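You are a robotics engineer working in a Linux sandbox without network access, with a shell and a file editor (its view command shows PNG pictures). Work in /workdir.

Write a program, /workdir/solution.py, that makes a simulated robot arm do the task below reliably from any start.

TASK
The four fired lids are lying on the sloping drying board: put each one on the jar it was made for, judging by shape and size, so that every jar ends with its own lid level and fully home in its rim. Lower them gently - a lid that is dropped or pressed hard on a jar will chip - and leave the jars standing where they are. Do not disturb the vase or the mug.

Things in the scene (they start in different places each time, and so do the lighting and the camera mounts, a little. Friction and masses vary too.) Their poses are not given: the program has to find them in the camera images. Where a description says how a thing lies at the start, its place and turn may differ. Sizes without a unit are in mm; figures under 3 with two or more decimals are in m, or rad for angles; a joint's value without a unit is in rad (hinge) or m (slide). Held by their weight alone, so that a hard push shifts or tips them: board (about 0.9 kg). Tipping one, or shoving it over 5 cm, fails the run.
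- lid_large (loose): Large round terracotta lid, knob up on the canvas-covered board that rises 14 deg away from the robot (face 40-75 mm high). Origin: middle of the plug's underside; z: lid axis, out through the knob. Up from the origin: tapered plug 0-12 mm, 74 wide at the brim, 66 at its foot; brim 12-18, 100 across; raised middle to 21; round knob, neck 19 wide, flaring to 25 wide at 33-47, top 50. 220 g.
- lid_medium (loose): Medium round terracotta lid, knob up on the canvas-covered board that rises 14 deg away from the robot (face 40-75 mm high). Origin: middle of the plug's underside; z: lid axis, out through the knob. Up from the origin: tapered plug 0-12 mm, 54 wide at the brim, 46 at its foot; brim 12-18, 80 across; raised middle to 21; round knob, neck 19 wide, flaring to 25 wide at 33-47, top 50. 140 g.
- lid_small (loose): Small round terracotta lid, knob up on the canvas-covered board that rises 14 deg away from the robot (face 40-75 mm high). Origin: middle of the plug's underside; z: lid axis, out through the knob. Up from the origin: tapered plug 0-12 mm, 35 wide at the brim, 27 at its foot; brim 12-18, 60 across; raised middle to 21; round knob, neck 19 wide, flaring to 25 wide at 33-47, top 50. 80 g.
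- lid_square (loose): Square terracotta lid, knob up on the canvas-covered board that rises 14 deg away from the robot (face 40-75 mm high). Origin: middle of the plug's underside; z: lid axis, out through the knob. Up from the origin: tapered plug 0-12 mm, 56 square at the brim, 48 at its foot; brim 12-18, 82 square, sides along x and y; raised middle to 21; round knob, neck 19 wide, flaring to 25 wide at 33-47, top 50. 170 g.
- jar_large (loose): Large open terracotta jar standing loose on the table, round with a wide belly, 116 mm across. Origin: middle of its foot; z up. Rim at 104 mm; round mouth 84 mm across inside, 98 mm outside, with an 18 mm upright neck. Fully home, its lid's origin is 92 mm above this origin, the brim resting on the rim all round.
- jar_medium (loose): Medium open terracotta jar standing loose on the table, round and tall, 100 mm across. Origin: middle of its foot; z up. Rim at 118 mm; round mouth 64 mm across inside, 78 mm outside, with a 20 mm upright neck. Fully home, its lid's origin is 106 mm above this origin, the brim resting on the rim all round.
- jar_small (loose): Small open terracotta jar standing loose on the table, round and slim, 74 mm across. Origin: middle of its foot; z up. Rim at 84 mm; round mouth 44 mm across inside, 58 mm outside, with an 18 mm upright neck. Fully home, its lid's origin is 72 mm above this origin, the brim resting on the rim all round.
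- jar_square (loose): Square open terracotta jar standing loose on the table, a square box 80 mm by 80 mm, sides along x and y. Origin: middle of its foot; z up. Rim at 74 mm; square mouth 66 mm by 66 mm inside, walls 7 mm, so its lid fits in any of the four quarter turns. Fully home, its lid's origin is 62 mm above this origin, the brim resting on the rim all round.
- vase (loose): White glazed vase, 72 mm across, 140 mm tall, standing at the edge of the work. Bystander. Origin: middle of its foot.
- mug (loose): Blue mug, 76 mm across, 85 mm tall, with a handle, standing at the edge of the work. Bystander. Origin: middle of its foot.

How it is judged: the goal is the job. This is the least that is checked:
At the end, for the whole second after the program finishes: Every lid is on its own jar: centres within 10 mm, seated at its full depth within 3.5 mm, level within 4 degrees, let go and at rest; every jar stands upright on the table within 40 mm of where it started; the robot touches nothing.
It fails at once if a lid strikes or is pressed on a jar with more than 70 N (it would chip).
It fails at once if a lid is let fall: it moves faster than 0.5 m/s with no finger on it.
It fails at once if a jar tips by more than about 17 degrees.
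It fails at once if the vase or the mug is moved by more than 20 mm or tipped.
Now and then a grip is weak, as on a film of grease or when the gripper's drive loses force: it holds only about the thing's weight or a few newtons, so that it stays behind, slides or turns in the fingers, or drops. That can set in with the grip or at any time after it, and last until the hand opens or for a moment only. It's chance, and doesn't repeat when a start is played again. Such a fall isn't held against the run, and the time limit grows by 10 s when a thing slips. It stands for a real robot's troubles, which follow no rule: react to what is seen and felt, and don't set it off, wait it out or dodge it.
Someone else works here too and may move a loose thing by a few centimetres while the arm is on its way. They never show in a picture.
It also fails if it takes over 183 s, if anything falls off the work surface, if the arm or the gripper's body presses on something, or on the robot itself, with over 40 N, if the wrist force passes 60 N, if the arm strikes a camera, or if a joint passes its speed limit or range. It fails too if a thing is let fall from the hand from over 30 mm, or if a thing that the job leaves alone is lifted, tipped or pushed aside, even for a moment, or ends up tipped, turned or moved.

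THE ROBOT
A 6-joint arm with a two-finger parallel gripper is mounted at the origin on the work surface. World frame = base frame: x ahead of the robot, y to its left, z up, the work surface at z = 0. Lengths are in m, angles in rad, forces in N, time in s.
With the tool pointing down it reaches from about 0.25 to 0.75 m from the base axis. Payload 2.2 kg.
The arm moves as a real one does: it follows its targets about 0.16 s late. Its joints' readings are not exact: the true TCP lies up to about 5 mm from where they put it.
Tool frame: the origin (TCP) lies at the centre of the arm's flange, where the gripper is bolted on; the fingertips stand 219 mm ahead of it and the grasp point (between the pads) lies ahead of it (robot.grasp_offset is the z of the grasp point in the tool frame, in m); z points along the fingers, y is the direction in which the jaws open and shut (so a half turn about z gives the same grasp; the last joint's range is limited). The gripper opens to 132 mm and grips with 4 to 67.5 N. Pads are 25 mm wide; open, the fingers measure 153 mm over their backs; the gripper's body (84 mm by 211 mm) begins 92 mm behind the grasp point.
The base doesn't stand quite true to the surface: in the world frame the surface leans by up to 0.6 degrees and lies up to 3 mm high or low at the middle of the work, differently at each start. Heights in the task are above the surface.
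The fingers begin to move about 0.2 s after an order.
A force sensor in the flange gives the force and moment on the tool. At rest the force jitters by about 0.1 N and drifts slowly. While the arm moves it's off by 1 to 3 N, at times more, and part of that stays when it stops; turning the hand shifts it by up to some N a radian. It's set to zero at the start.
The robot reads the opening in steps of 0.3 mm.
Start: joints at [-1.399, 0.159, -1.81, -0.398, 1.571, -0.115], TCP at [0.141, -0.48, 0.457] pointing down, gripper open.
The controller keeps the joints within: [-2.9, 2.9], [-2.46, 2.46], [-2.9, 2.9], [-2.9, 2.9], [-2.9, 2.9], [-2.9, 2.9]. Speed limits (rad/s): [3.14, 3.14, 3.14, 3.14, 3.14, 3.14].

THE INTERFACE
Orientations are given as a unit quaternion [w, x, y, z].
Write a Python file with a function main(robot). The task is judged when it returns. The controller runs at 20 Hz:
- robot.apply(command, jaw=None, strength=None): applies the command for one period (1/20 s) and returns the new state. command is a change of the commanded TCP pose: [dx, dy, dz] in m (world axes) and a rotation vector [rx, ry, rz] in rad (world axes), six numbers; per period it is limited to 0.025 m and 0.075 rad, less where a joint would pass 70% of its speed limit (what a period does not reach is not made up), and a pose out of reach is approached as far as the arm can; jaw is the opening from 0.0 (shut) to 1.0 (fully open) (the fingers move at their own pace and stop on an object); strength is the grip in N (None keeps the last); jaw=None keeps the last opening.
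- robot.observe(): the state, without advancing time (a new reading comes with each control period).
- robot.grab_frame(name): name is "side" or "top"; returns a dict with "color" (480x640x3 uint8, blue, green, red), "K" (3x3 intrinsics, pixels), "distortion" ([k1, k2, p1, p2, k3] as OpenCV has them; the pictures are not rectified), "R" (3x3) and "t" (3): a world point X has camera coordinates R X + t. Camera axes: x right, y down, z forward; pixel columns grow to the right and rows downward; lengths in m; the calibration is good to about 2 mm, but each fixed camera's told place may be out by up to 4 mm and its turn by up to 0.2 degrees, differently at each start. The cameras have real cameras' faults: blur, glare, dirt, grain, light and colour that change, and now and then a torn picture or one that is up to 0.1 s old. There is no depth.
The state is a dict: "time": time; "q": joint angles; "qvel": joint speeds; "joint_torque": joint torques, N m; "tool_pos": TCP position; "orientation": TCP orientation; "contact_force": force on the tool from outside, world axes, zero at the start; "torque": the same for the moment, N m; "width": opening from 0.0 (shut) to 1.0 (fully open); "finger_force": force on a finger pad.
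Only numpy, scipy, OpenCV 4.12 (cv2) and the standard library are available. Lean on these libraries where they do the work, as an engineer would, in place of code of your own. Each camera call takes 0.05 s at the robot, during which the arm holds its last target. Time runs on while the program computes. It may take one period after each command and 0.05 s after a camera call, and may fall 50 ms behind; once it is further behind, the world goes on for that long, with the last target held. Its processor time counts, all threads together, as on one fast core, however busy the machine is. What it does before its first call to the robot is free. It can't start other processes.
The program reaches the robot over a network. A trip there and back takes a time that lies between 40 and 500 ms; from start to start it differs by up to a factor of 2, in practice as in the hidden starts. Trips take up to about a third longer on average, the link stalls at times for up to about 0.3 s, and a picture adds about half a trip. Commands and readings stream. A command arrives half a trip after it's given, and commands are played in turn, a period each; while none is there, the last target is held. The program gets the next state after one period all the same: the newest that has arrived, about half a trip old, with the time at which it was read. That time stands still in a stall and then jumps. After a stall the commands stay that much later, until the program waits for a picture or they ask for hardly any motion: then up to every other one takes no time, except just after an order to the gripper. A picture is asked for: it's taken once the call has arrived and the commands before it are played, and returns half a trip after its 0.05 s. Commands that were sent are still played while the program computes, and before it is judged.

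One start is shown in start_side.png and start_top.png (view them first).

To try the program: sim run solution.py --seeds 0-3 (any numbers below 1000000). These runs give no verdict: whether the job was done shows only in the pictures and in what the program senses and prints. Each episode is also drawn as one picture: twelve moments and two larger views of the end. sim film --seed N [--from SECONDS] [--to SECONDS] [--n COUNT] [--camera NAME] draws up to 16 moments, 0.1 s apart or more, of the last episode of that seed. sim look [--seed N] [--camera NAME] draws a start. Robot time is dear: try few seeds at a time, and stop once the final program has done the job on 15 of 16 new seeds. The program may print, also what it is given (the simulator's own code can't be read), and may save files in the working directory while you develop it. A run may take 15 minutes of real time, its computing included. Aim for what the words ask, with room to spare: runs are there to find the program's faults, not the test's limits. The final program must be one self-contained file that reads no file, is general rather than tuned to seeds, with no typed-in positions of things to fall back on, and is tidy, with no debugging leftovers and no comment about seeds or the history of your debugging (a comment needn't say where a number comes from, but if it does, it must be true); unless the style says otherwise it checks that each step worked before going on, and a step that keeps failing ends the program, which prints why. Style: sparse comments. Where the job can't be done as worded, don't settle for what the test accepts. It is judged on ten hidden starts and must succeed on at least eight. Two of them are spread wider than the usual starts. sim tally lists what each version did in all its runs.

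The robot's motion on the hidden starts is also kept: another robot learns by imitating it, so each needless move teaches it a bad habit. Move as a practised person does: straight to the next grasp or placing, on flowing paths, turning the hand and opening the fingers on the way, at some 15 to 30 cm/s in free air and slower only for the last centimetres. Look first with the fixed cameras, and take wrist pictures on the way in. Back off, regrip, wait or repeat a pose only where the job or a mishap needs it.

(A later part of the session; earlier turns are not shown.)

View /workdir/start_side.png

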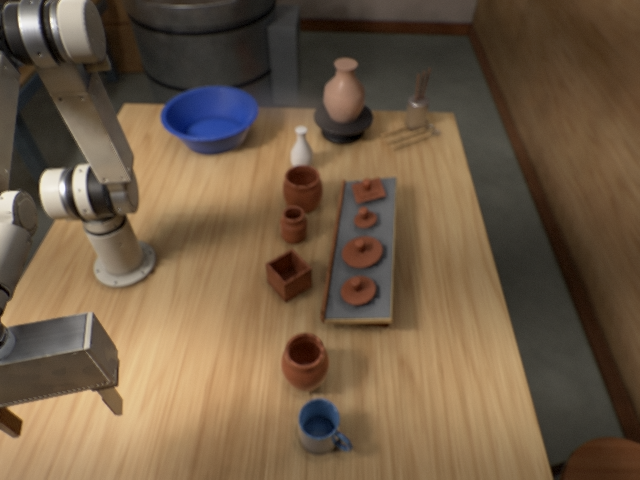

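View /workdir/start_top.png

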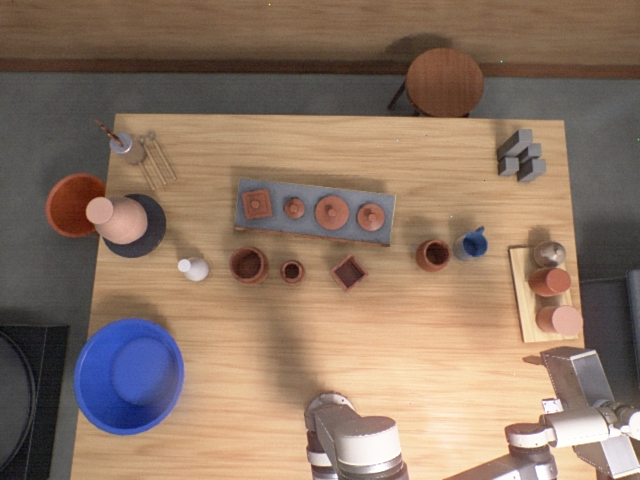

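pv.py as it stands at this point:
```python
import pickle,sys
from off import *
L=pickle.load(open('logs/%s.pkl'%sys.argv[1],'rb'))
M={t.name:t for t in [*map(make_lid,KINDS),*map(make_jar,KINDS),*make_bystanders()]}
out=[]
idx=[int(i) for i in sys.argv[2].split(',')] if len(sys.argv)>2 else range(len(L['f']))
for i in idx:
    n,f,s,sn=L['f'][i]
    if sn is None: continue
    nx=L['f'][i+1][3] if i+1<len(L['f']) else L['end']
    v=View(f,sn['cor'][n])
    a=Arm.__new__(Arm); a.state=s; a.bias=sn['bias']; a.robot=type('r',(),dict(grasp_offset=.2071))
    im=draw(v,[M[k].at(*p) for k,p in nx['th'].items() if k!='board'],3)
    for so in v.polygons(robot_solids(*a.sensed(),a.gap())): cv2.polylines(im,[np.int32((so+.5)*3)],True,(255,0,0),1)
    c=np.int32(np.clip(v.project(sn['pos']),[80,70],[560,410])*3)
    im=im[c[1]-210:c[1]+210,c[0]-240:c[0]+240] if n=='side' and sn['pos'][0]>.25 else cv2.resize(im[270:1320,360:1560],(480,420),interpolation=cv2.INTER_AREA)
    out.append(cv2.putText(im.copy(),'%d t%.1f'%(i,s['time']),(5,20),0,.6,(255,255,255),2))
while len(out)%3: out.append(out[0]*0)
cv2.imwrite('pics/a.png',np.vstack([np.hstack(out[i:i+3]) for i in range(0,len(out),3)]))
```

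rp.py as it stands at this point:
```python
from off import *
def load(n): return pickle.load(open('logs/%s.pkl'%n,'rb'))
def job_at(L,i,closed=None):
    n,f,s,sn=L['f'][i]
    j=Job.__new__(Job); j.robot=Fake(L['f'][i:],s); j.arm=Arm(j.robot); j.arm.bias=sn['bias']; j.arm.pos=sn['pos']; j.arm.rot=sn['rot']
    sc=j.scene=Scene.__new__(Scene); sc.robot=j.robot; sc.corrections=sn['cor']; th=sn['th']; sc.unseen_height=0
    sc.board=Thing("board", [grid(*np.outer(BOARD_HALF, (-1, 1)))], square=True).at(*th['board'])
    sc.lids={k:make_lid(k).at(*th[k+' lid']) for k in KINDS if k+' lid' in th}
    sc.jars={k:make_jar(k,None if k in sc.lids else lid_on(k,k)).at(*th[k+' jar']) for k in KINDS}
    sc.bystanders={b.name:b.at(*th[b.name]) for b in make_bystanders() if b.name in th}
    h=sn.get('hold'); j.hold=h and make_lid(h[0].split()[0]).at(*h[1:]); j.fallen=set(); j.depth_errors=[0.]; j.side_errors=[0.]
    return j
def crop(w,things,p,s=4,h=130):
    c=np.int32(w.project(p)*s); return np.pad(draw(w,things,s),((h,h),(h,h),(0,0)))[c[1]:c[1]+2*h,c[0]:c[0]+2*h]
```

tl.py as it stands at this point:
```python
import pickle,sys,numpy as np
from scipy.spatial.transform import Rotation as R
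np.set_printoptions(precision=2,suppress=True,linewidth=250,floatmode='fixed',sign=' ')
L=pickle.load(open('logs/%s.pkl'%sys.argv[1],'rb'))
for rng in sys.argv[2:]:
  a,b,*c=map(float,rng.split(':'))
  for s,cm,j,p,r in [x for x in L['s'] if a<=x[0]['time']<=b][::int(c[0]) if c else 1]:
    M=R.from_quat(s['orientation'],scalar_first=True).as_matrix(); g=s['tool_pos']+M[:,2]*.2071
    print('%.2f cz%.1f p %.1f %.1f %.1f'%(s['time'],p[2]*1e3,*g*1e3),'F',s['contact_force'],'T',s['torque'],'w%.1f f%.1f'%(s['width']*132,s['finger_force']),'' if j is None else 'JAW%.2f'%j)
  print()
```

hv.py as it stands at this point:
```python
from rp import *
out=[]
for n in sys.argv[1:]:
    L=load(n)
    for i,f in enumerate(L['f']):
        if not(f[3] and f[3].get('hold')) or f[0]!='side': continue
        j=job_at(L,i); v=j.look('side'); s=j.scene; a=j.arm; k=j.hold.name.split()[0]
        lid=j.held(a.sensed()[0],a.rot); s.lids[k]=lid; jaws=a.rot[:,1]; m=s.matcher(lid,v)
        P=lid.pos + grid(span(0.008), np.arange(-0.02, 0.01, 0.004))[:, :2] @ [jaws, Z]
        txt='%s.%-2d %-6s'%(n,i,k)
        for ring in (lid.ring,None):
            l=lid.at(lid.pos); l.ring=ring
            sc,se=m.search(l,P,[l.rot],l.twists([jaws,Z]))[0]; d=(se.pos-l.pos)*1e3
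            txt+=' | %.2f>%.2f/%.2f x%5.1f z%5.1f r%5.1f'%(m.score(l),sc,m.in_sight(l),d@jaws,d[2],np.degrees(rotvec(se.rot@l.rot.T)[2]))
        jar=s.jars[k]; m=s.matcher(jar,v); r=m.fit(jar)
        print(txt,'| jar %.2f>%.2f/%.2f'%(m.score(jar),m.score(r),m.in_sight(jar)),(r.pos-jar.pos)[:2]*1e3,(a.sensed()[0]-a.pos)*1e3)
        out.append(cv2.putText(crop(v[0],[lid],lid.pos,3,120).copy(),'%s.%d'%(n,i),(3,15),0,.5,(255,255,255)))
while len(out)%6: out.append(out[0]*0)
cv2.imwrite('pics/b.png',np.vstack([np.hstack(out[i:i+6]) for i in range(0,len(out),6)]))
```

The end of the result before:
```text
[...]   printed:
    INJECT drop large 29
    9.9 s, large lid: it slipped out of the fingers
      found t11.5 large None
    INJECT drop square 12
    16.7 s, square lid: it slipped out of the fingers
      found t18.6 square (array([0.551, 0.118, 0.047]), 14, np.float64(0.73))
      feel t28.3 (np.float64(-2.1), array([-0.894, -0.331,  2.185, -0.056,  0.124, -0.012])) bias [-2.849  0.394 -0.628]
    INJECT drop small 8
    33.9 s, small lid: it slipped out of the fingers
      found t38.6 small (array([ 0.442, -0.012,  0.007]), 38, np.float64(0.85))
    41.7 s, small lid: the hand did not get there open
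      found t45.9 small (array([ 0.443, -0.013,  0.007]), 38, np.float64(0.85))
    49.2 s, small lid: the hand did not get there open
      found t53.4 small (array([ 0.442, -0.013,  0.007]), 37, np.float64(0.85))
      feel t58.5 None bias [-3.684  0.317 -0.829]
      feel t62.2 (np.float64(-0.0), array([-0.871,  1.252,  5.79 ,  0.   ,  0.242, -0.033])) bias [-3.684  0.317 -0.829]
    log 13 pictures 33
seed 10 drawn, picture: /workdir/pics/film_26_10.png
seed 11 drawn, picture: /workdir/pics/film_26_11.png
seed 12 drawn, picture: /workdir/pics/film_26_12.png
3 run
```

```bash
cd /workdir; python3 pv.py 9 17,18,19,20,21,22,23,24,25,26; cp pics/a.png pics/c.png; python3 pv.py 12 6,7,8,14,15,25,26,27,28,29,30,31,32,33,34; cp pics/a.png pics/d.png; python3 pv.py 13 18,19,20,25,30,31,32
python3 - <<'E'
from rp import *
L=load(13)
for s,c,j,p,r in [x for x in L['s'] if 38<x[0]['time']<43 or x[0]['time']>53][::4]:
    M=Rotation.from_quat(s['orientation'],scalar_first=True).as_matrix(); g=s['tool_pos']+M[:,2]*.2071
    print('%.2f'%s['time'],s['q'],'cmd',(p*1e3).round(),'at',(g*1e3).round(),r[:,2],M[:,2],'F',s['contact_force'].round(),'w%.1f'%(s['width']*132))
E
python3 tl.py 9 41:48.5:4
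```

View /workdir/pics/c.png

View /workdir/pics/d.png

View /workdir/pics/a.png

View /workdir/pics/film_26_10.png

```text
39.83 [-0.47 -0.3  -2.26 -0.38  1.57  1.  ] cmd [319. -98. 241.] at [319. -98. 242.] [ 0. -0. -1.] [-0. -0. -1.] F [-0.  0.  0.] w60.1
40.02 [-0.47 -0.3  -2.26 -0.38  1.57  1.  ] cmd [323. -94. 234.] at [319. -98. 242.] [ 0. -0. -1.] [-0. -0. -1.] F [-0.  0.  1.] w60.1
40.21 [-0.47 -0.3  -2.26 -0.38  1.57  1.  ] cmd [337. -80. 206.] at [319. -98. 241.] [ 0.03 -0.   -1.  ] [-0. -0. -1.] F [-1.  0.  0.] w60.1
40.42 [-0.45 -0.28 -2.28 -0.44  1.57  1.02] cmd [355. -63. 172.] at [325. -96. 233.] [ 0.18 -0.   -0.98] [ 0.01 -0.01 -1.  ] F [-1. -0.  1.] w60.1
40.58 [-0.42 -0.23 -2.36 -0.61  1.58  1.07] cmd [368. -50. 146.] at [338. -85. 210.] [ 0.35 -0.02 -0.94] [ 0.05 -0.01 -1.  ] F [-0.  0.  1.] w60.1
40.82 [-0.39 -0.13 -2.54 -1.    1.62  1.14] cmd [383. -36. 117.] at [354. -70. 178.] [ 0.5  -0.04 -0.86] [ 0.17 -0.01 -0.99] F [-1.  1.  0.] w60.1
41.02 [-0.38  0.02 -2.69 -1.42  1.66  1.2 ] cmd [396. -23.  86.] at [365. -61. 158.] [ 0.56 -0.05 -0.82] [ 0.29 -0.02 -0.96] F [-0.  1. -0.] w60.1
41.23 [-0.36  0.28 -2.79 -1.88  1.67  1.26] cmd [398. -21.  76.] at [375. -53. 140.] [ 0.56 -0.05 -0.82] [ 0.37 -0.03 -0.93] F [-1. -1.  1.] w60.1
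41.89 [-0.31  0.69 -2.84 -2.38  1.67  1.32] cmd [398. -21.  76.] at [387. -38. 103.] [ 0.56 -0.05 -0.82] [ 0.42 -0.03 -0.91] F [-0.  0. -0.] w60.1
42.09 [-0.31  0.69 -2.84 -2.38  1.67  1.32] cmd [398. -21.  76.] at [387. -37. 103.] [ 0.56 -0.05 -0.82] [ 0.42 -0.03 -0.91] F [-0.  0. -1.] w60.1
42.30 [-0.31  0.7  -2.84 -2.38  1.67  1.32] cmd [398. -21.  76.] at [387. -37. 102.] [ 0.56 -0.05 -0.82] [ 0.42 -0.03 -0.91] F [-1.  1. -0.] w60.1
54.89 [-0.68 -0.24 -2.51 -0.83  1.65  0.97] cmd [ 277. -186.  240.] at [ 311. -151.  195.] [-0. -0. -1.] [ 0.16 -0.02 -0.99] F [-0.  1. -0.] w60.1
55.08 [-0.68 -0.24 -2.51 -0.83  1.65  0.97] cmd [ 287. -172.  227.] at [ 311. -151.  195.] [ 0. -0. -1.] [ 0.16 -0.02 -0.99] F [-0.  1. -0.] w60.1
55.28 [-0.67 -0.23 -2.51 -0.85  1.65  0.98] cmd [ 309. -141.  199.] at [ 314. -151.  196.] [ 0.06 -0.01 -1.  ] [ 0.16 -0.03 -0.99] F [-1. -0.  1.] w60.1
55.46 [-0.62 -0.18 -2.54 -0.94  1.65  1.03] cmd [ 335. -107.  168.] at [ 325. -139.  185.] [ 0.23 -0.02 -0.97] [ 0.17 -0.03 -0.98] F [-1. -0.  1.] w60.1
55.68 [-0.52 -0.02 -2.65 -1.29  1.66  1.14] cmd [357. -76. 139.] at [ 349. -110.  158.] [ 0.4  -0.04 -0.92] [ 0.24 -0.04 -0.97] F [ 0.  1. -0.] w60.1
55.88 [-0.47  0.2  -2.76 -1.71  1.67  1.2 ] cmd [383. -42. 108.] at [364. -90. 140.] [ 0.53 -0.06 -0.85] [ 0.33 -0.05 -0.94] F [-0.  0. -0.] w60.1
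56.05 [-0.43  0.43 -2.82 -2.07  1.68  1.25] cmd [396. -23.  83.] at [374. -78. 128.] [ 0.56 -0.06 -0.83] [ 0.39 -0.06 -0.92] F [-0.  0.  1.] w60.1
56.75 [-0.27  1.05 -2.81 -2.79  1.64  1.4 ] cmd [398. -20.  76.] at [402. -35.  75.] [ 0.56 -0.06 -0.83] [ 0.49 -0.06 -0.87] F [-0.  1.  0.] w60.1
56.93 [-0.27  1.05 -2.81 -2.8   1.64  1.4 ] cmd [403. -21.  70.] at [402. -35.  75.] [ 0.56 -0.06 -0.83] [ 0.49 -0.06 -0.87] F [-0.  0.  0.] w60.1
57.16 [-0.27  1.05 -2.81 -2.8   1.64  1.4 ] cmd [410. -22.  59.] at [403. -34.  74.] [ 0.56 -0.06 -0.83] [ 0.49 -0.06 -0.87] F [-1.  1.  0.] w60.1
57.29 [-0.27  1.06 -2.8  -2.8   1.64  1.41] cmd [412. -22.  57.] at [405. -34.  72.] [ 0.56 -0.06 -0.83] [ 0.49 -0.06 -0.87] F [-1.  1. -0.] w60.1
57.52 [-0.26  1.09 -2.75 -2.78  1.64  1.41] cmd [413. -22.  54.] at [413. -35.  60.] [ 0.56 -0.06 -0.83] [ 0.49 -0.06 -0.87] F [-0.  1. -1.] w60.1
57.75 [-0.26  1.1  -2.74 -2.78  1.64  1.41] cmd [415. -22.  51.] at [415. -35.  55.] [ 0.56 -0.06 -0.83] [ 0.49 -0.06 -0.87] F [-0.  0. -0.] w60.1
57.95 [-0.26  1.1  -2.73 -2.77  1.64  1.41] cmd [417. -22.  49.] at [417. -36.  52.] [ 0.56 -0.06 -0.83] [ 0.49 -0.06 -0.87] F [-0.  0. -0.] w60.1
58.15 [-0.26  1.11 -2.72 -2.77  1.64  1.41] cmd [419. -23.  46.] at [419. -36.  50.] [ 0.56 -0.06 -0.83] [ 0.49 -0.06 -0.87] F [-0.  0. -0.] w60.1
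58.35 [-0.26  1.12 -2.71 -2.76  1.64  1.41] cmd [421. -23.  43.] at [421. -36.  47.] [ 0.56 -0.06 -0.83] [ 0.49 -0.06 -0.87] F [-1.  1. -0.] w60.1
58.55 [-0.26  1.12 -2.7  -2.76  1.64  1.41] cmd [422. -23.  41.] at [422. -36.  44.] [ 0.56 -0.06 -0.83] [ 0.49 -0.06 -0.87] F [-1.  0. -0.] w60.1
58.75 [-0.26  1.13 -2.69 -2.76  1.64  1.41] cmd [422. -23.  41.] at [424. -37.  42.] [ 0.56 -0.06 -0.83] [ 0.49 -0.06 -0.87] F [-1.  1. -0.] w60.1
59.48 [-0.26  1.13 -2.68 -2.75  1.64  1.42] cmd [422. -23.  42.] at [426. -37.  40.] [ 0.56 -0.06 -0.83] [ 0.49 -0.06 -0.87] F [-1.  1. -0.] w24.0
59.67 [-0.26  1.13 -2.68 -2.75  1.64  1.42] cmd [423. -24.  56.] at [426. -37.  40.] [ 0.56 -0.06 -0.83] [ 0.49 -0.06 -0.87] F [-1.  1. -0.] w24.0
59.90 [-0.26  1.13 -2.68 -2.75  1.64  1.42] cmd [433. -34.  94.] at [426. -37.  39.] [ 0.51 -0.08 -0.86] [ 0.48 -0.06 -0.87] F [0. 1. 2.] w24.0
60.08 [-0.26  1.06 -2.69 -2.68  1.64  1.42] cmd [448. -49. 129.] at [427. -37.  49.] [ 0.37 -0.14 -0.92] [ 0.48 -0.06 -0.88] F [-1.  1. -2.] w24.0
60.30 [-0.26  0.78 -2.67 -2.33  1.6   1.4 ] cmd [463. -65. 149.] at [433. -46.  80.] [ 0.21 -0.21 -0.96] [ 0.43 -0.08 -0.9 ] F [-0.  0. -1.] w24.0
60.49 [-0.24  0.54 -2.58 -1.92  1.54  1.4 ] cmd [488. -91. 157.] at [443. -56. 101.] [ 0.06 -0.27 -0.96] [ 0.34 -0.11 -0.93] F [-1.  1. -1.] w24.0
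60.69 [-0.21  0.38 -2.42 -1.48  1.45  1.39] cmd [ 509. -112.  153.] at [457. -71. 116.] [ 0.   -0.3  -0.96] [ 0.22 -0.17 -0.96] F [-1.  1. -2.] w24.0
60.90 [-0.2   0.37 -2.19 -1.12  1.36  1.38] cmd [ 512. -115.  149.] at [483. -96. 128.] [ 0.   -0.3  -0.96] [ 0.08 -0.23 -0.97] F [ 0. -0. -1.] w24.0
61.59 [-0.22  0.44 -2.06 -1.    1.32  1.36] cmd [ 512. -115.  149.] at [ 506. -120.  121.] [ 0.   -0.3  -0.96] [ 0.02 -0.26 -0.97] F [-0.  1. -1.] w24.0
61.78 [-0.22  0.44 -2.05 -1.    1.32  1.36] cmd [ 512. -115.  143.] at [ 506. -120.  121.] [ 0.   -0.3  -0.96] [ 0.02 -0.26 -0.97] F [-0.  0. -1.] w24.0
61.96 [-0.22  0.44 -2.05 -1.    1.32  1.36] cmd [ 512. -115.  130.] at [ 506. -120.  121.] [ 0.   -0.3  -0.96] [ 0.02 -0.26 -0.97] F [-1.  0. -1.] w24.0
62.19 [-0.22  0.45 -2.06 -1.02  1.32  1.36] cmd [ 512. -115.  128.] at [ 509. -121.  116.] [ 0.   -0.3  -0.96] [ 0.02 -0.26 -0.97] F [-1.  1.  2.] w24.0
62.38 [-0.22  0.47 -2.06 -1.06  1.32  1.36] cmd [ 512. -115.  114.] at [ 513. -123.  113.] [ 0.   -0.3  -0.96] [ 0.04 -0.27 -0.96] F [-12.   6.  35.] w24.0
41.15 cz98.2 p 682.2 184.7 99.5 F [-2.18  0.49  1.20] T [ 0.33  0.52  0.07] w24.3 f16.0 
41.38 cz106.6 p 682.3 184.4 99.5 F [-2.26  0.85  2.05] T [ 0.44  0.54  0.09] w24.3 f16.0 
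41.56 cz134.5 p 682.5 184.1 99.5 F [-1.28  0.22  0.88] T [ 0.27  0.32  0.06] w24.3 f16.0 
41.77 cz150.3 p 680.4 178.4 118.1 F [-1.10 -0.07 -2.97] T [ 0.13  0.46  0.02] w24.3 f16.0 
41.96 cz163.5 p 679.9 154.4 146.9 F [-0.12  0.16 -1.62] T [ 0.17  0.35  0.03] w24.3 f16.0 
42.17 cz173.7 p 667.9 102.1 160.6 F [-1.48 -0.54 -2.17] T [ 0.05  0.39  0.00] w24.3 f16.0 
42.38 cz177.8 p 655.9 46.2 173.9 F [ 0.25 -0.21 -2.54] T [ 0.04  0.33  0.01] w24.3 f16.0 
42.58 cz181.5 p 643.9 -8.3 180.6 F [-0.95 -0.11 -1.55] T [ 0.03  0.23 -0.00] w24.3 f16.0 
42.76 cz183.8 p 629.1 -57.9 180.0 F [-0.69 -0.88 -2.98] T [ 0.05  0.25  0.00] w24.3 f16.0 
42.98 cz183.4 p 616.4 -117.0 184.3 F [-0.13 -0.17 -2.06] T [ 0.02  0.13 -0.00] w24.3 f16.0 
43.18 cz181.9 p 604.8 -173.5 190.9 F [-0.20 -0.46 -1.96] T [ 0.01  0.07  0.01] w24.3 f16.0 
43.38 cz176.5 p 592.6 -228.1 190.0 F [-0.51  0.07 -2.18] T [ 0.00  0.05 -0.01] w24.3 f16.0 
43.58 cz168.6 p 582.3 -274.8 187.6 F [-1.47 -1.84 -2.45] T [-0.09  0.05 -0.01] w24.3 f16.0 
43.77 cz168.5 p 574.4 -298.2 174.2 F [-0.93 -1.76 -3.23] T [-0.06  0.07 -0.01] w24.3 f16.0 
44.30 cz166.1 p 574.9 -302.8 169.5 F [-0.53 -0.72 -2.91] T [ 0.01 -0.00 -0.01] w24.3 f16.0 
44.48 cz153.9 p 575.2 -303.0 168.9 F [-0.56 -0.70 -2.26] T [ 0.02  0.02 -0.01] w24.3 f16.0 
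44.71 cz148.5 p 578.2 -304.9 160.3 F [-0.03 -1.16 -2.22] T [ 0.01 -0.01 -0.01] w24.3 f16.0 
44.87 cz146.1 p 581.5 -304.2 151.6 F [-0.21 -0.86 -2.55] T [ 0.01 -0.02  0.01] w24.3 f16.0 
45.10 cz142.9 p 584.9 -301.8 148.9 F [-0.72 -1.36 -2.39] T [ 0.03 -0.01  0.00] w24.3 f16.0 
45.30 cz139.7 p 586.7 -301.8 147.6 F [-0.55 -0.99 -2.28] T [ 0.02 -0.00 -0.01] w24.3 f16.0 
45.49 cz138.5 p 587.5 -302.4 146.3 F [-3.27 -0.28  8.37] T [ 0.23  0.44  0.00] w24.3 f16.0 
45.71 cz150.5 p 588.5 -303.0 145.7 F [-3.31  0.14 11.85] T [ 0.34  0.30  0.01] w24.3 f16.0 
45.90 cz157.9 p 586.9 -302.2 145.0 F [-3.22 -1.86 10.85] T [-0.20  0.34 -0.04] w24.3 f16.0 
46.10 cz168.2 p 582.6 -299.7 146.7 F [-0.72 -1.48 -4.04] T [-0.00  0.03 -0.01] w24.3 f16.0 
46.30 cz168.5 p 579.7 -299.7 164.9 F [-1.15 -0.47 -2.26] T [ 0.03  0.01 -0.01] w24.3 f16.0 
46.83 cz167.6 p 573.8 -303.3 169.2 F [-0.48 -0.96 -2.87] T [ 0.01  0.01 -0.01] w24.3 f16.0 
47.03 cz156.4 p 573.5 -303.3 168.9 F [-0.43 -0.71 -2.70] T [ 0.00 -0.01 -0.01] w24.3 f16.0 
47.23 cz148.6 p 573.8 -303.4 167.3 F [-0.25 -0.75 -0.99] T [ 0.03 -0.00 -0.00] w24.3 f16.0 
47.42 cz146.1 p 575.4 -302.0 155.3 F [-0.78 -1.57 -3.20] T [ 0.02 -0.00 -0.01] w24.3 f16.0 
47.62 cz142.9 p 577.7 -299.0 149.2 F [-0.97 -0.74 -1.96] T [ 0.03 -0.03 -0.00] w24.3 f16.0 
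47.83 cz139.7 p 578.3 -298.1 145.6 F [-0.54 -0.60 -2.42] T [ 0.02 -0.00 -0.00] w24.3 f16.0 
48.04 cz136.6 p 579.2 -298.7 143.8 F [-3.42 -2.75  5.08] T [-0.28  0.60  0.03] w24.3 f16.0 
48.23 cz148.6 p 579.9 -299.2 141.9 F [-2.31 -3.42  6.98] T [-0.48  0.29 -0.04] w24.3 f16.0 
48.43 cz156.5 p 579.0 -298.7 141.2 F [-1.28 -5.24  7.70] T [-0.86 -0.06 -0.09] w24.3 f16.0
```

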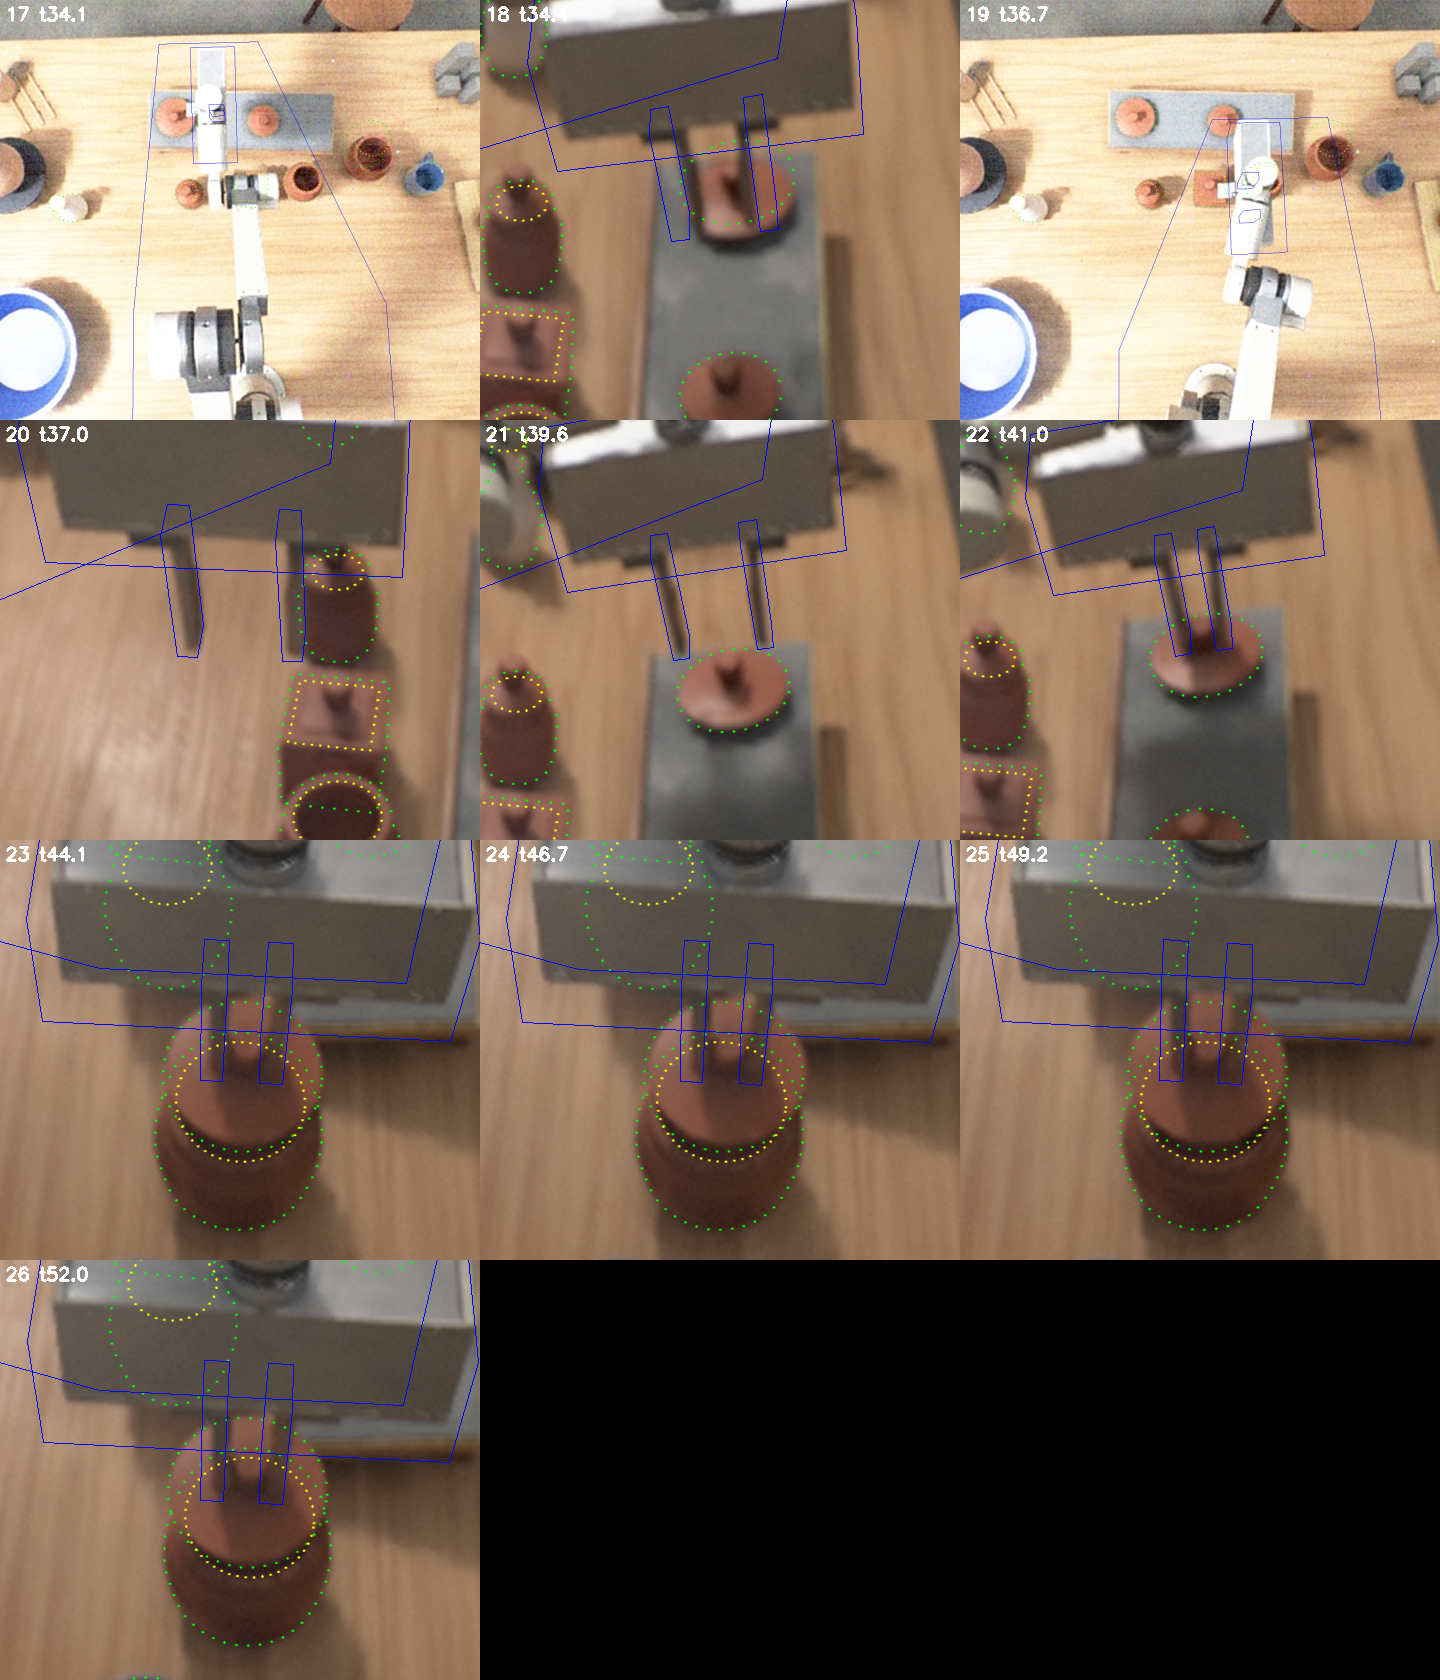

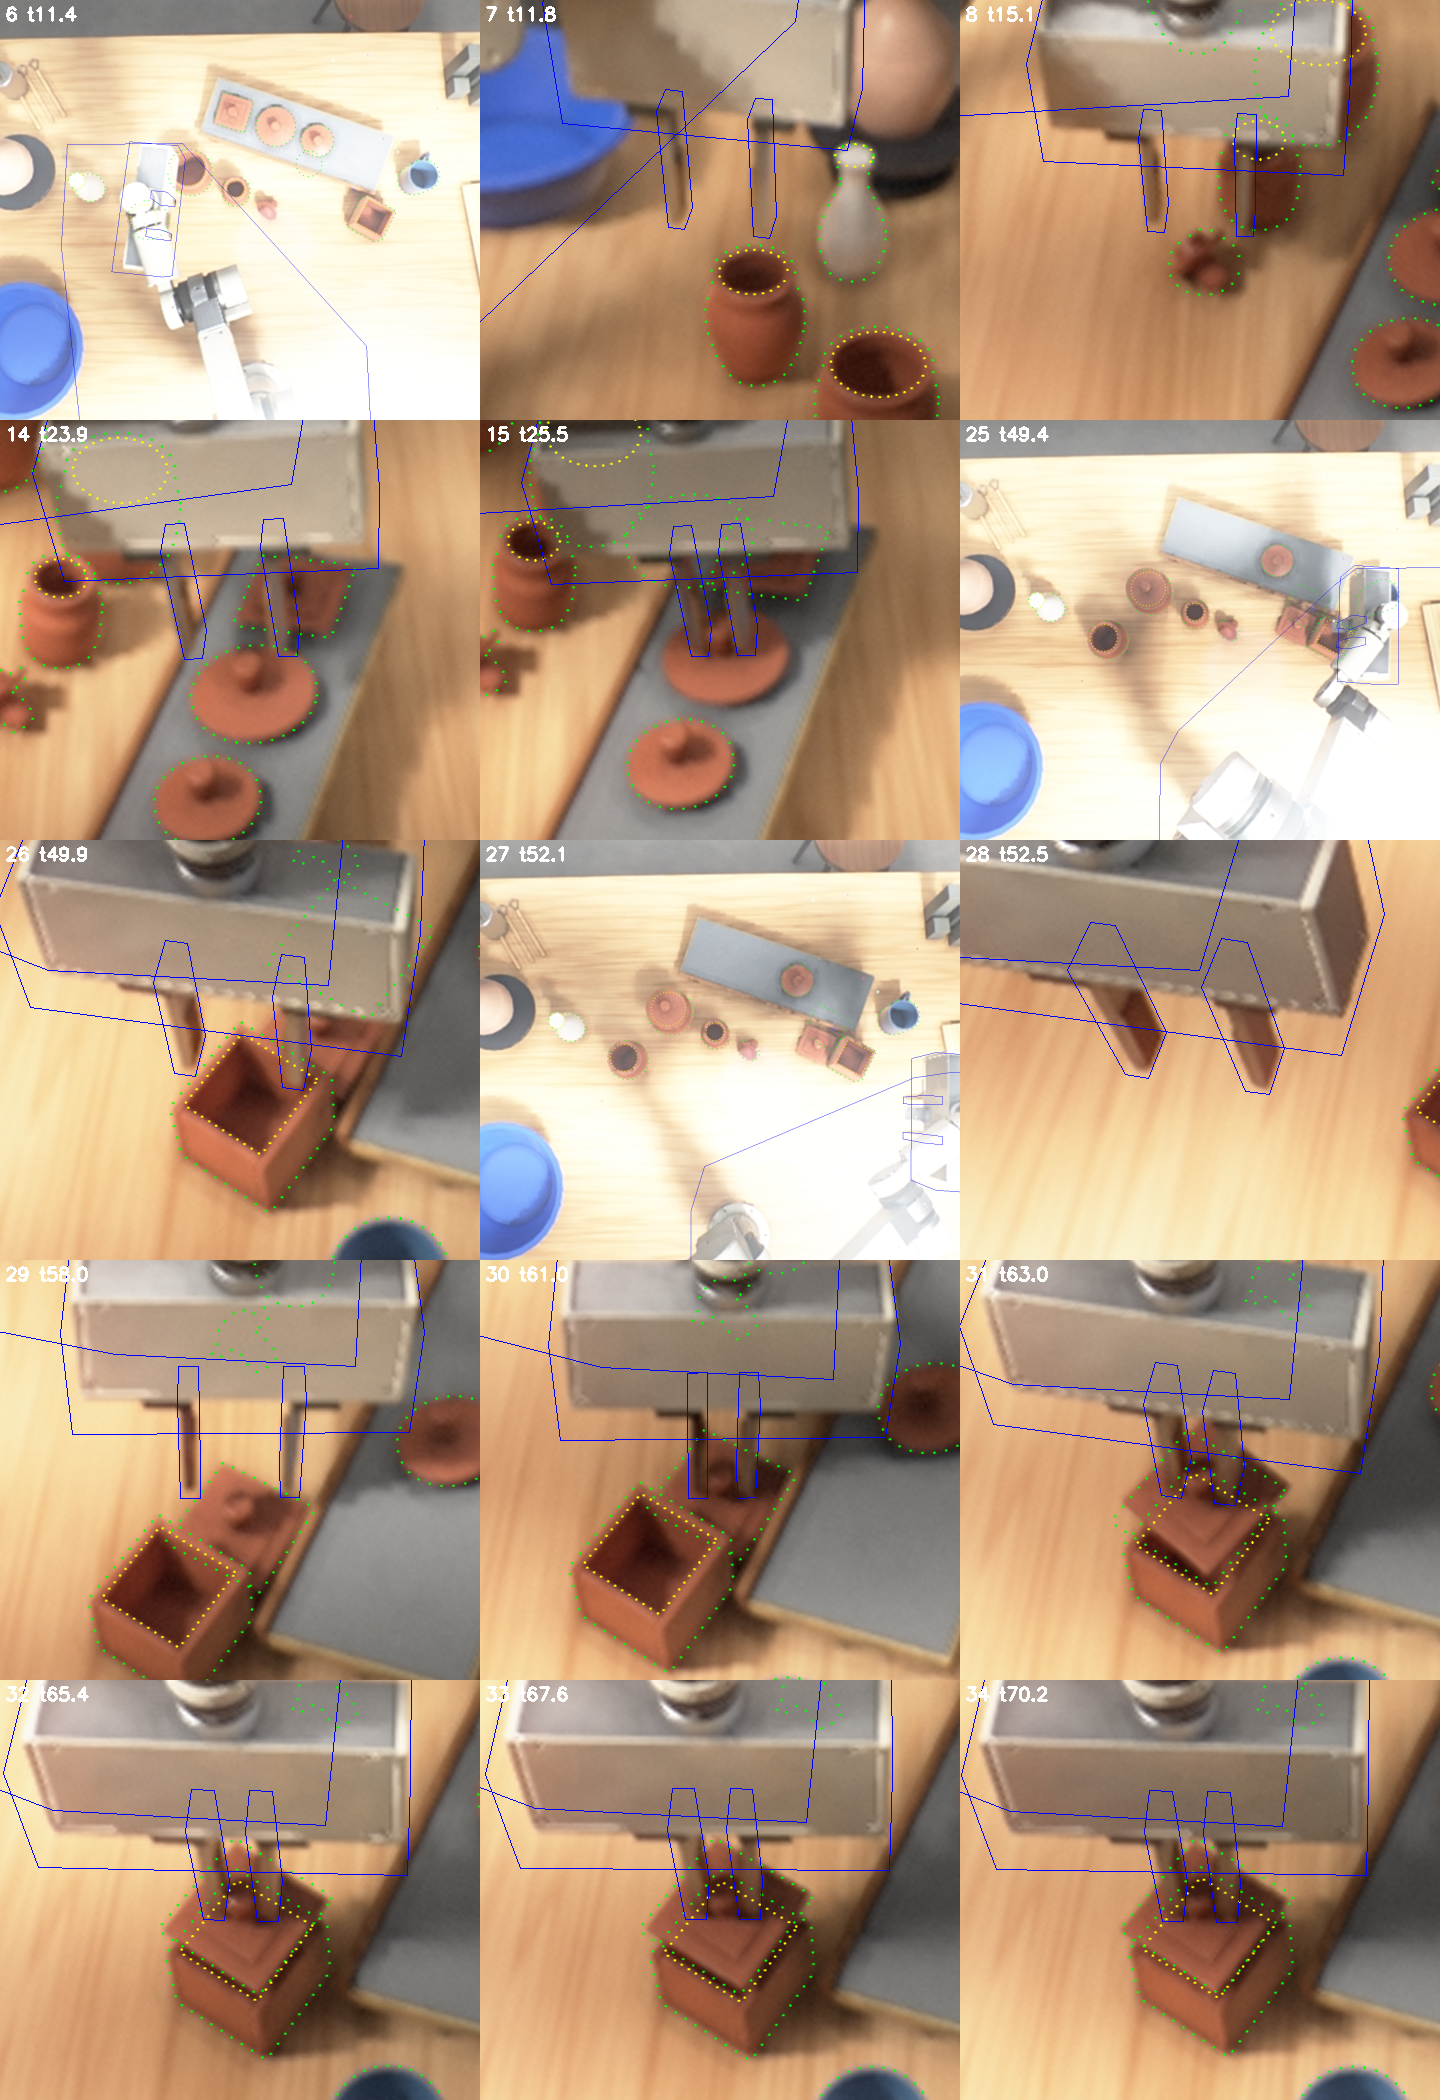

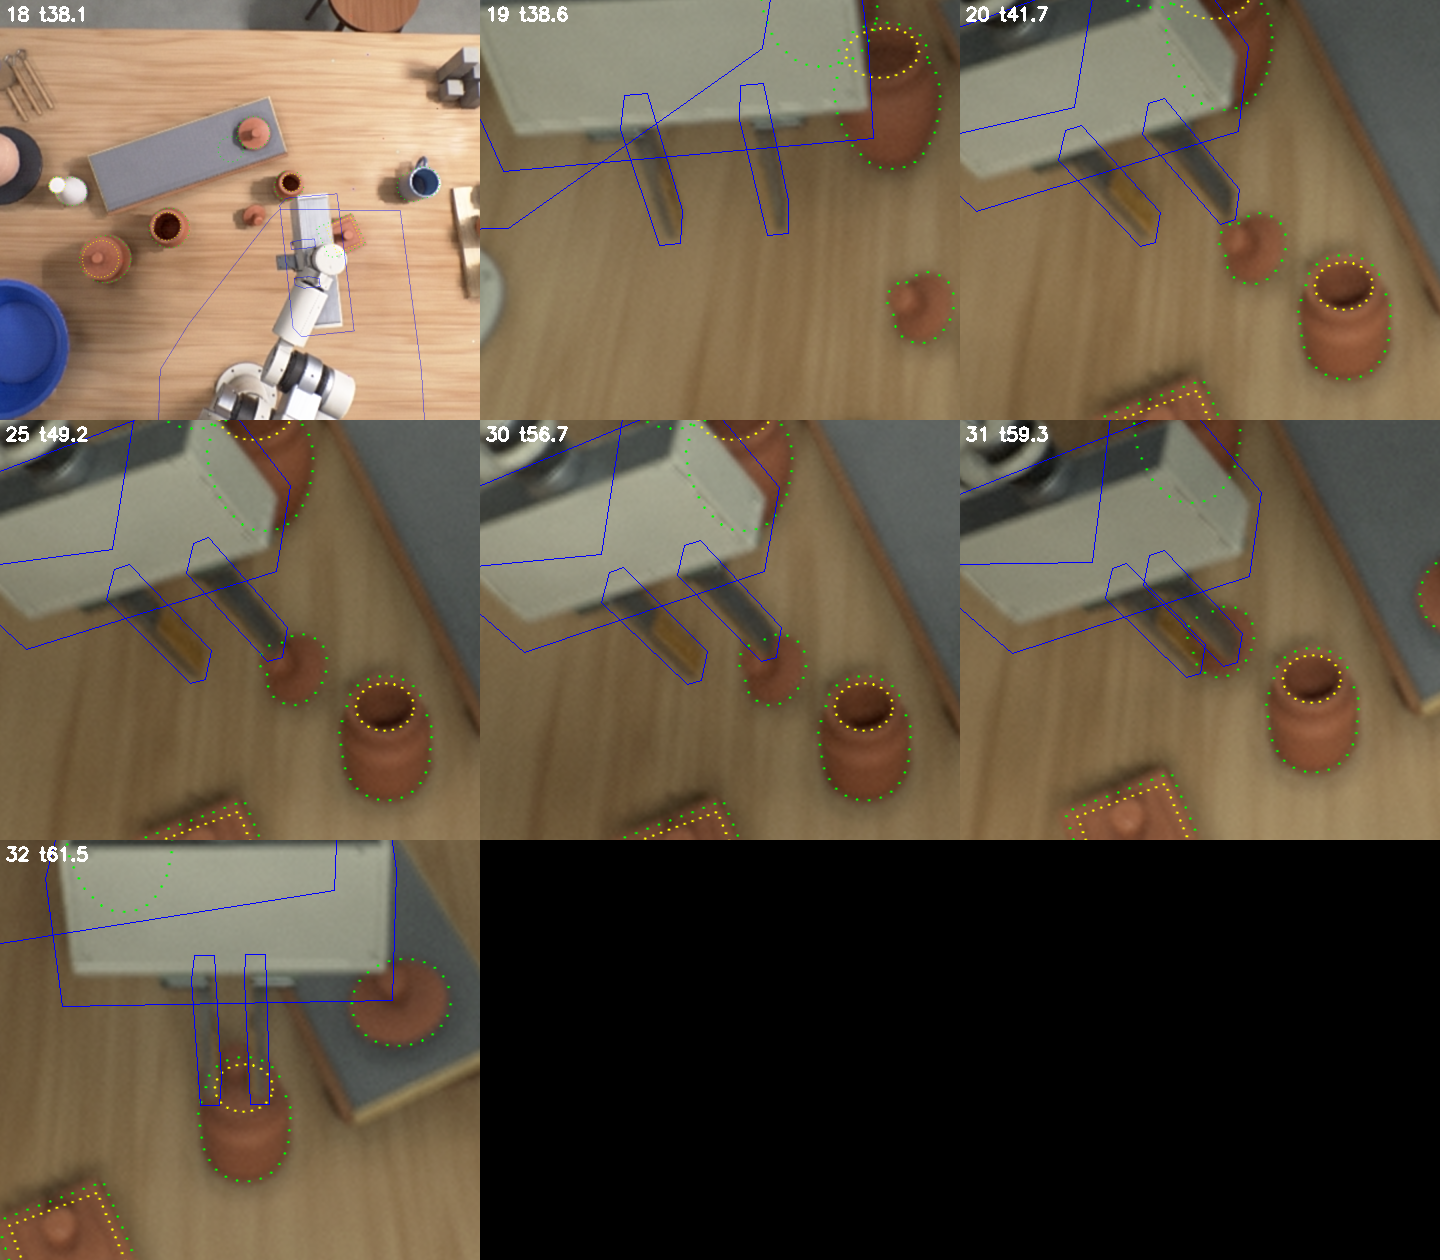

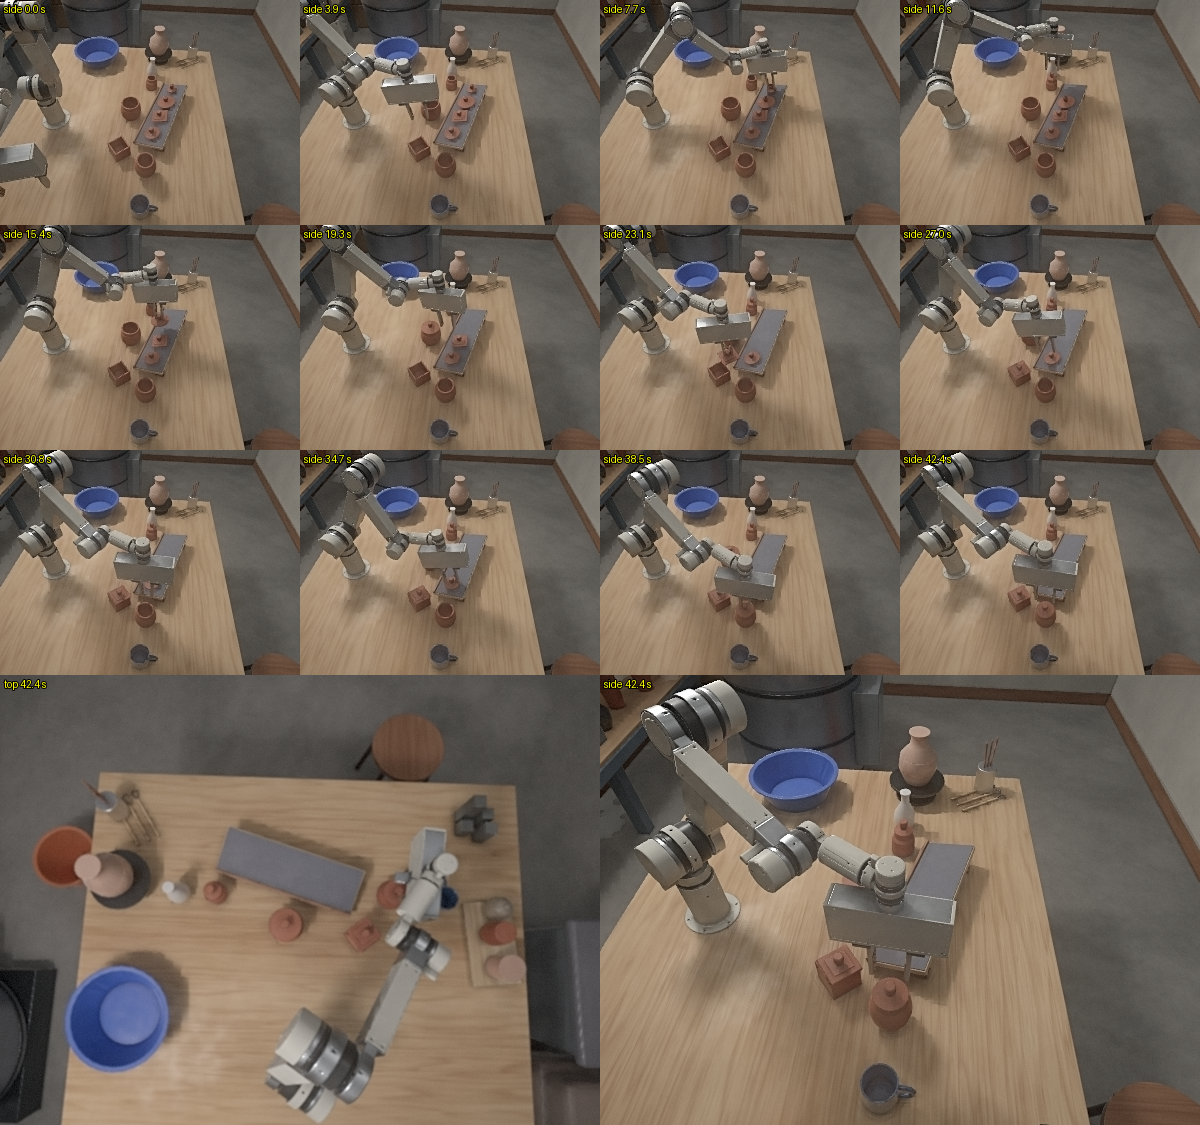

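```bash
cd /workdir; cat > kin.py <<'E'
from rp import *
S=[x[0] for n in (7,9,12,13) for x in load(n)['s'][::3]]
q=np.array([s['q'] for s in S]); p=np.array([s['tool_pos'] for s in S]); R=Rotation.from_quat([s['orientation'] for s in S],scalar_first=True).as_matrix()
u=np.c_[np.cos(q[:,0]),np.sin(q[:,0]),0*q[:,0]]; n=np.cross(Z,u); d=lambda a:u*np.sin(a)[:,None]+Z*np.cos(a)[:,None]
a5=d(q[:,1]-q[:,2]+q[:,3])
A=np.stack([0*u+Z,d(q[:,1]),d(q[:,1]-q[:,2]),n,a5,R[:,:,2],u],-1).reshape(-1,7)
x=np.linalg.lstsq(A,p.ravel(),rcond=None)[0]; print(x*1e3,abs(A@x-p.ravel()).max())
dot=lambda a,b:(a*b).sum(1)
print(abs(dot(a5,R[:,:,2])).max(),np.c_[q[:,4],np.arccos(-dot(n,R[:,:,2])),q[:,5],np.arctan2(-dot(a5,R[:,:,1]),dot(a5,R[:,:,0]))][::150])
print(q.min(0),q.max(0))
E
python3 kin.py; python3 hv.py 9 | tail -5
```

```text
[247.17 370.9  293.28  57.16 167.69  42.78  -0.  ] 6.106226635438361e-16
5.642188105614565e-16 [[ 1.57  1.57 -0.11 -0.11]
 [ 1.57  1.57  2.08  2.08]
 [ 1.56  1.56  1.65  1.65]
 [ 1.57  1.57  1.01  1.01]
 [ 1.56  1.56  1.83  1.83]
 [ 1.57  1.57  0.96  0.96]
 [ 1.63  1.63  1.25  1.25]
 [ 1.4   1.4   1.39  1.39]]
[-1.4  -0.31 -2.85 -2.8   1.32 -0.11] [ 0.69  1.13 -1.37 -0.38  1.84  2.17]
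9.13 small  | 0.16>0.17/0.58 x  1.2 z -0.5 r  0.0 | 0.09>0.25/0.29 x  3.1 z  1.4 r  0.0 | jar 0.60>0.60/0.70 [-0.27 -0.97] [-0.38 -0.22  0.53]
9.23 large  | 0.54>0.62/0.65 x -1.1 z  2.1 r  0.0 | 0.55>0.54/0.20 x -1.1 z  5.8 r  0.0 | jar 0.73>0.73/0.44 [-0.22 -0.11] [0.06 0.17 1.34]
9.24 large  | 0.41>0.65/0.65 x -2.2 z  4.5 r  0.0 | 0.44>0.59/0.20 x -2.3 z  8.0 r  0.0 | jar 0.73>0.73/0.46 [-0.07  0.14] [ 0.5  -0.26  0.94]
9.25 large  | 0.40>0.63/0.67 x  0.1 z  5.2 r  0.0 | 0.56>0.60/0.20 x  0.0 z 10.8 r  0.0 | jar 0.66>0.74/0.44 [2.01 0.11] [0.11 0.43 0.2 ]
9.26 large  | 0.64>0.59/0.65 x  0.1 z -1.5 r  0.0 | 0.60>0.54/0.20 x  0.1 z  3.4 r  0.0 | jar 0.57>0.71/0.44 [2.64 0.34] [0.66 0.06 0.96]
```

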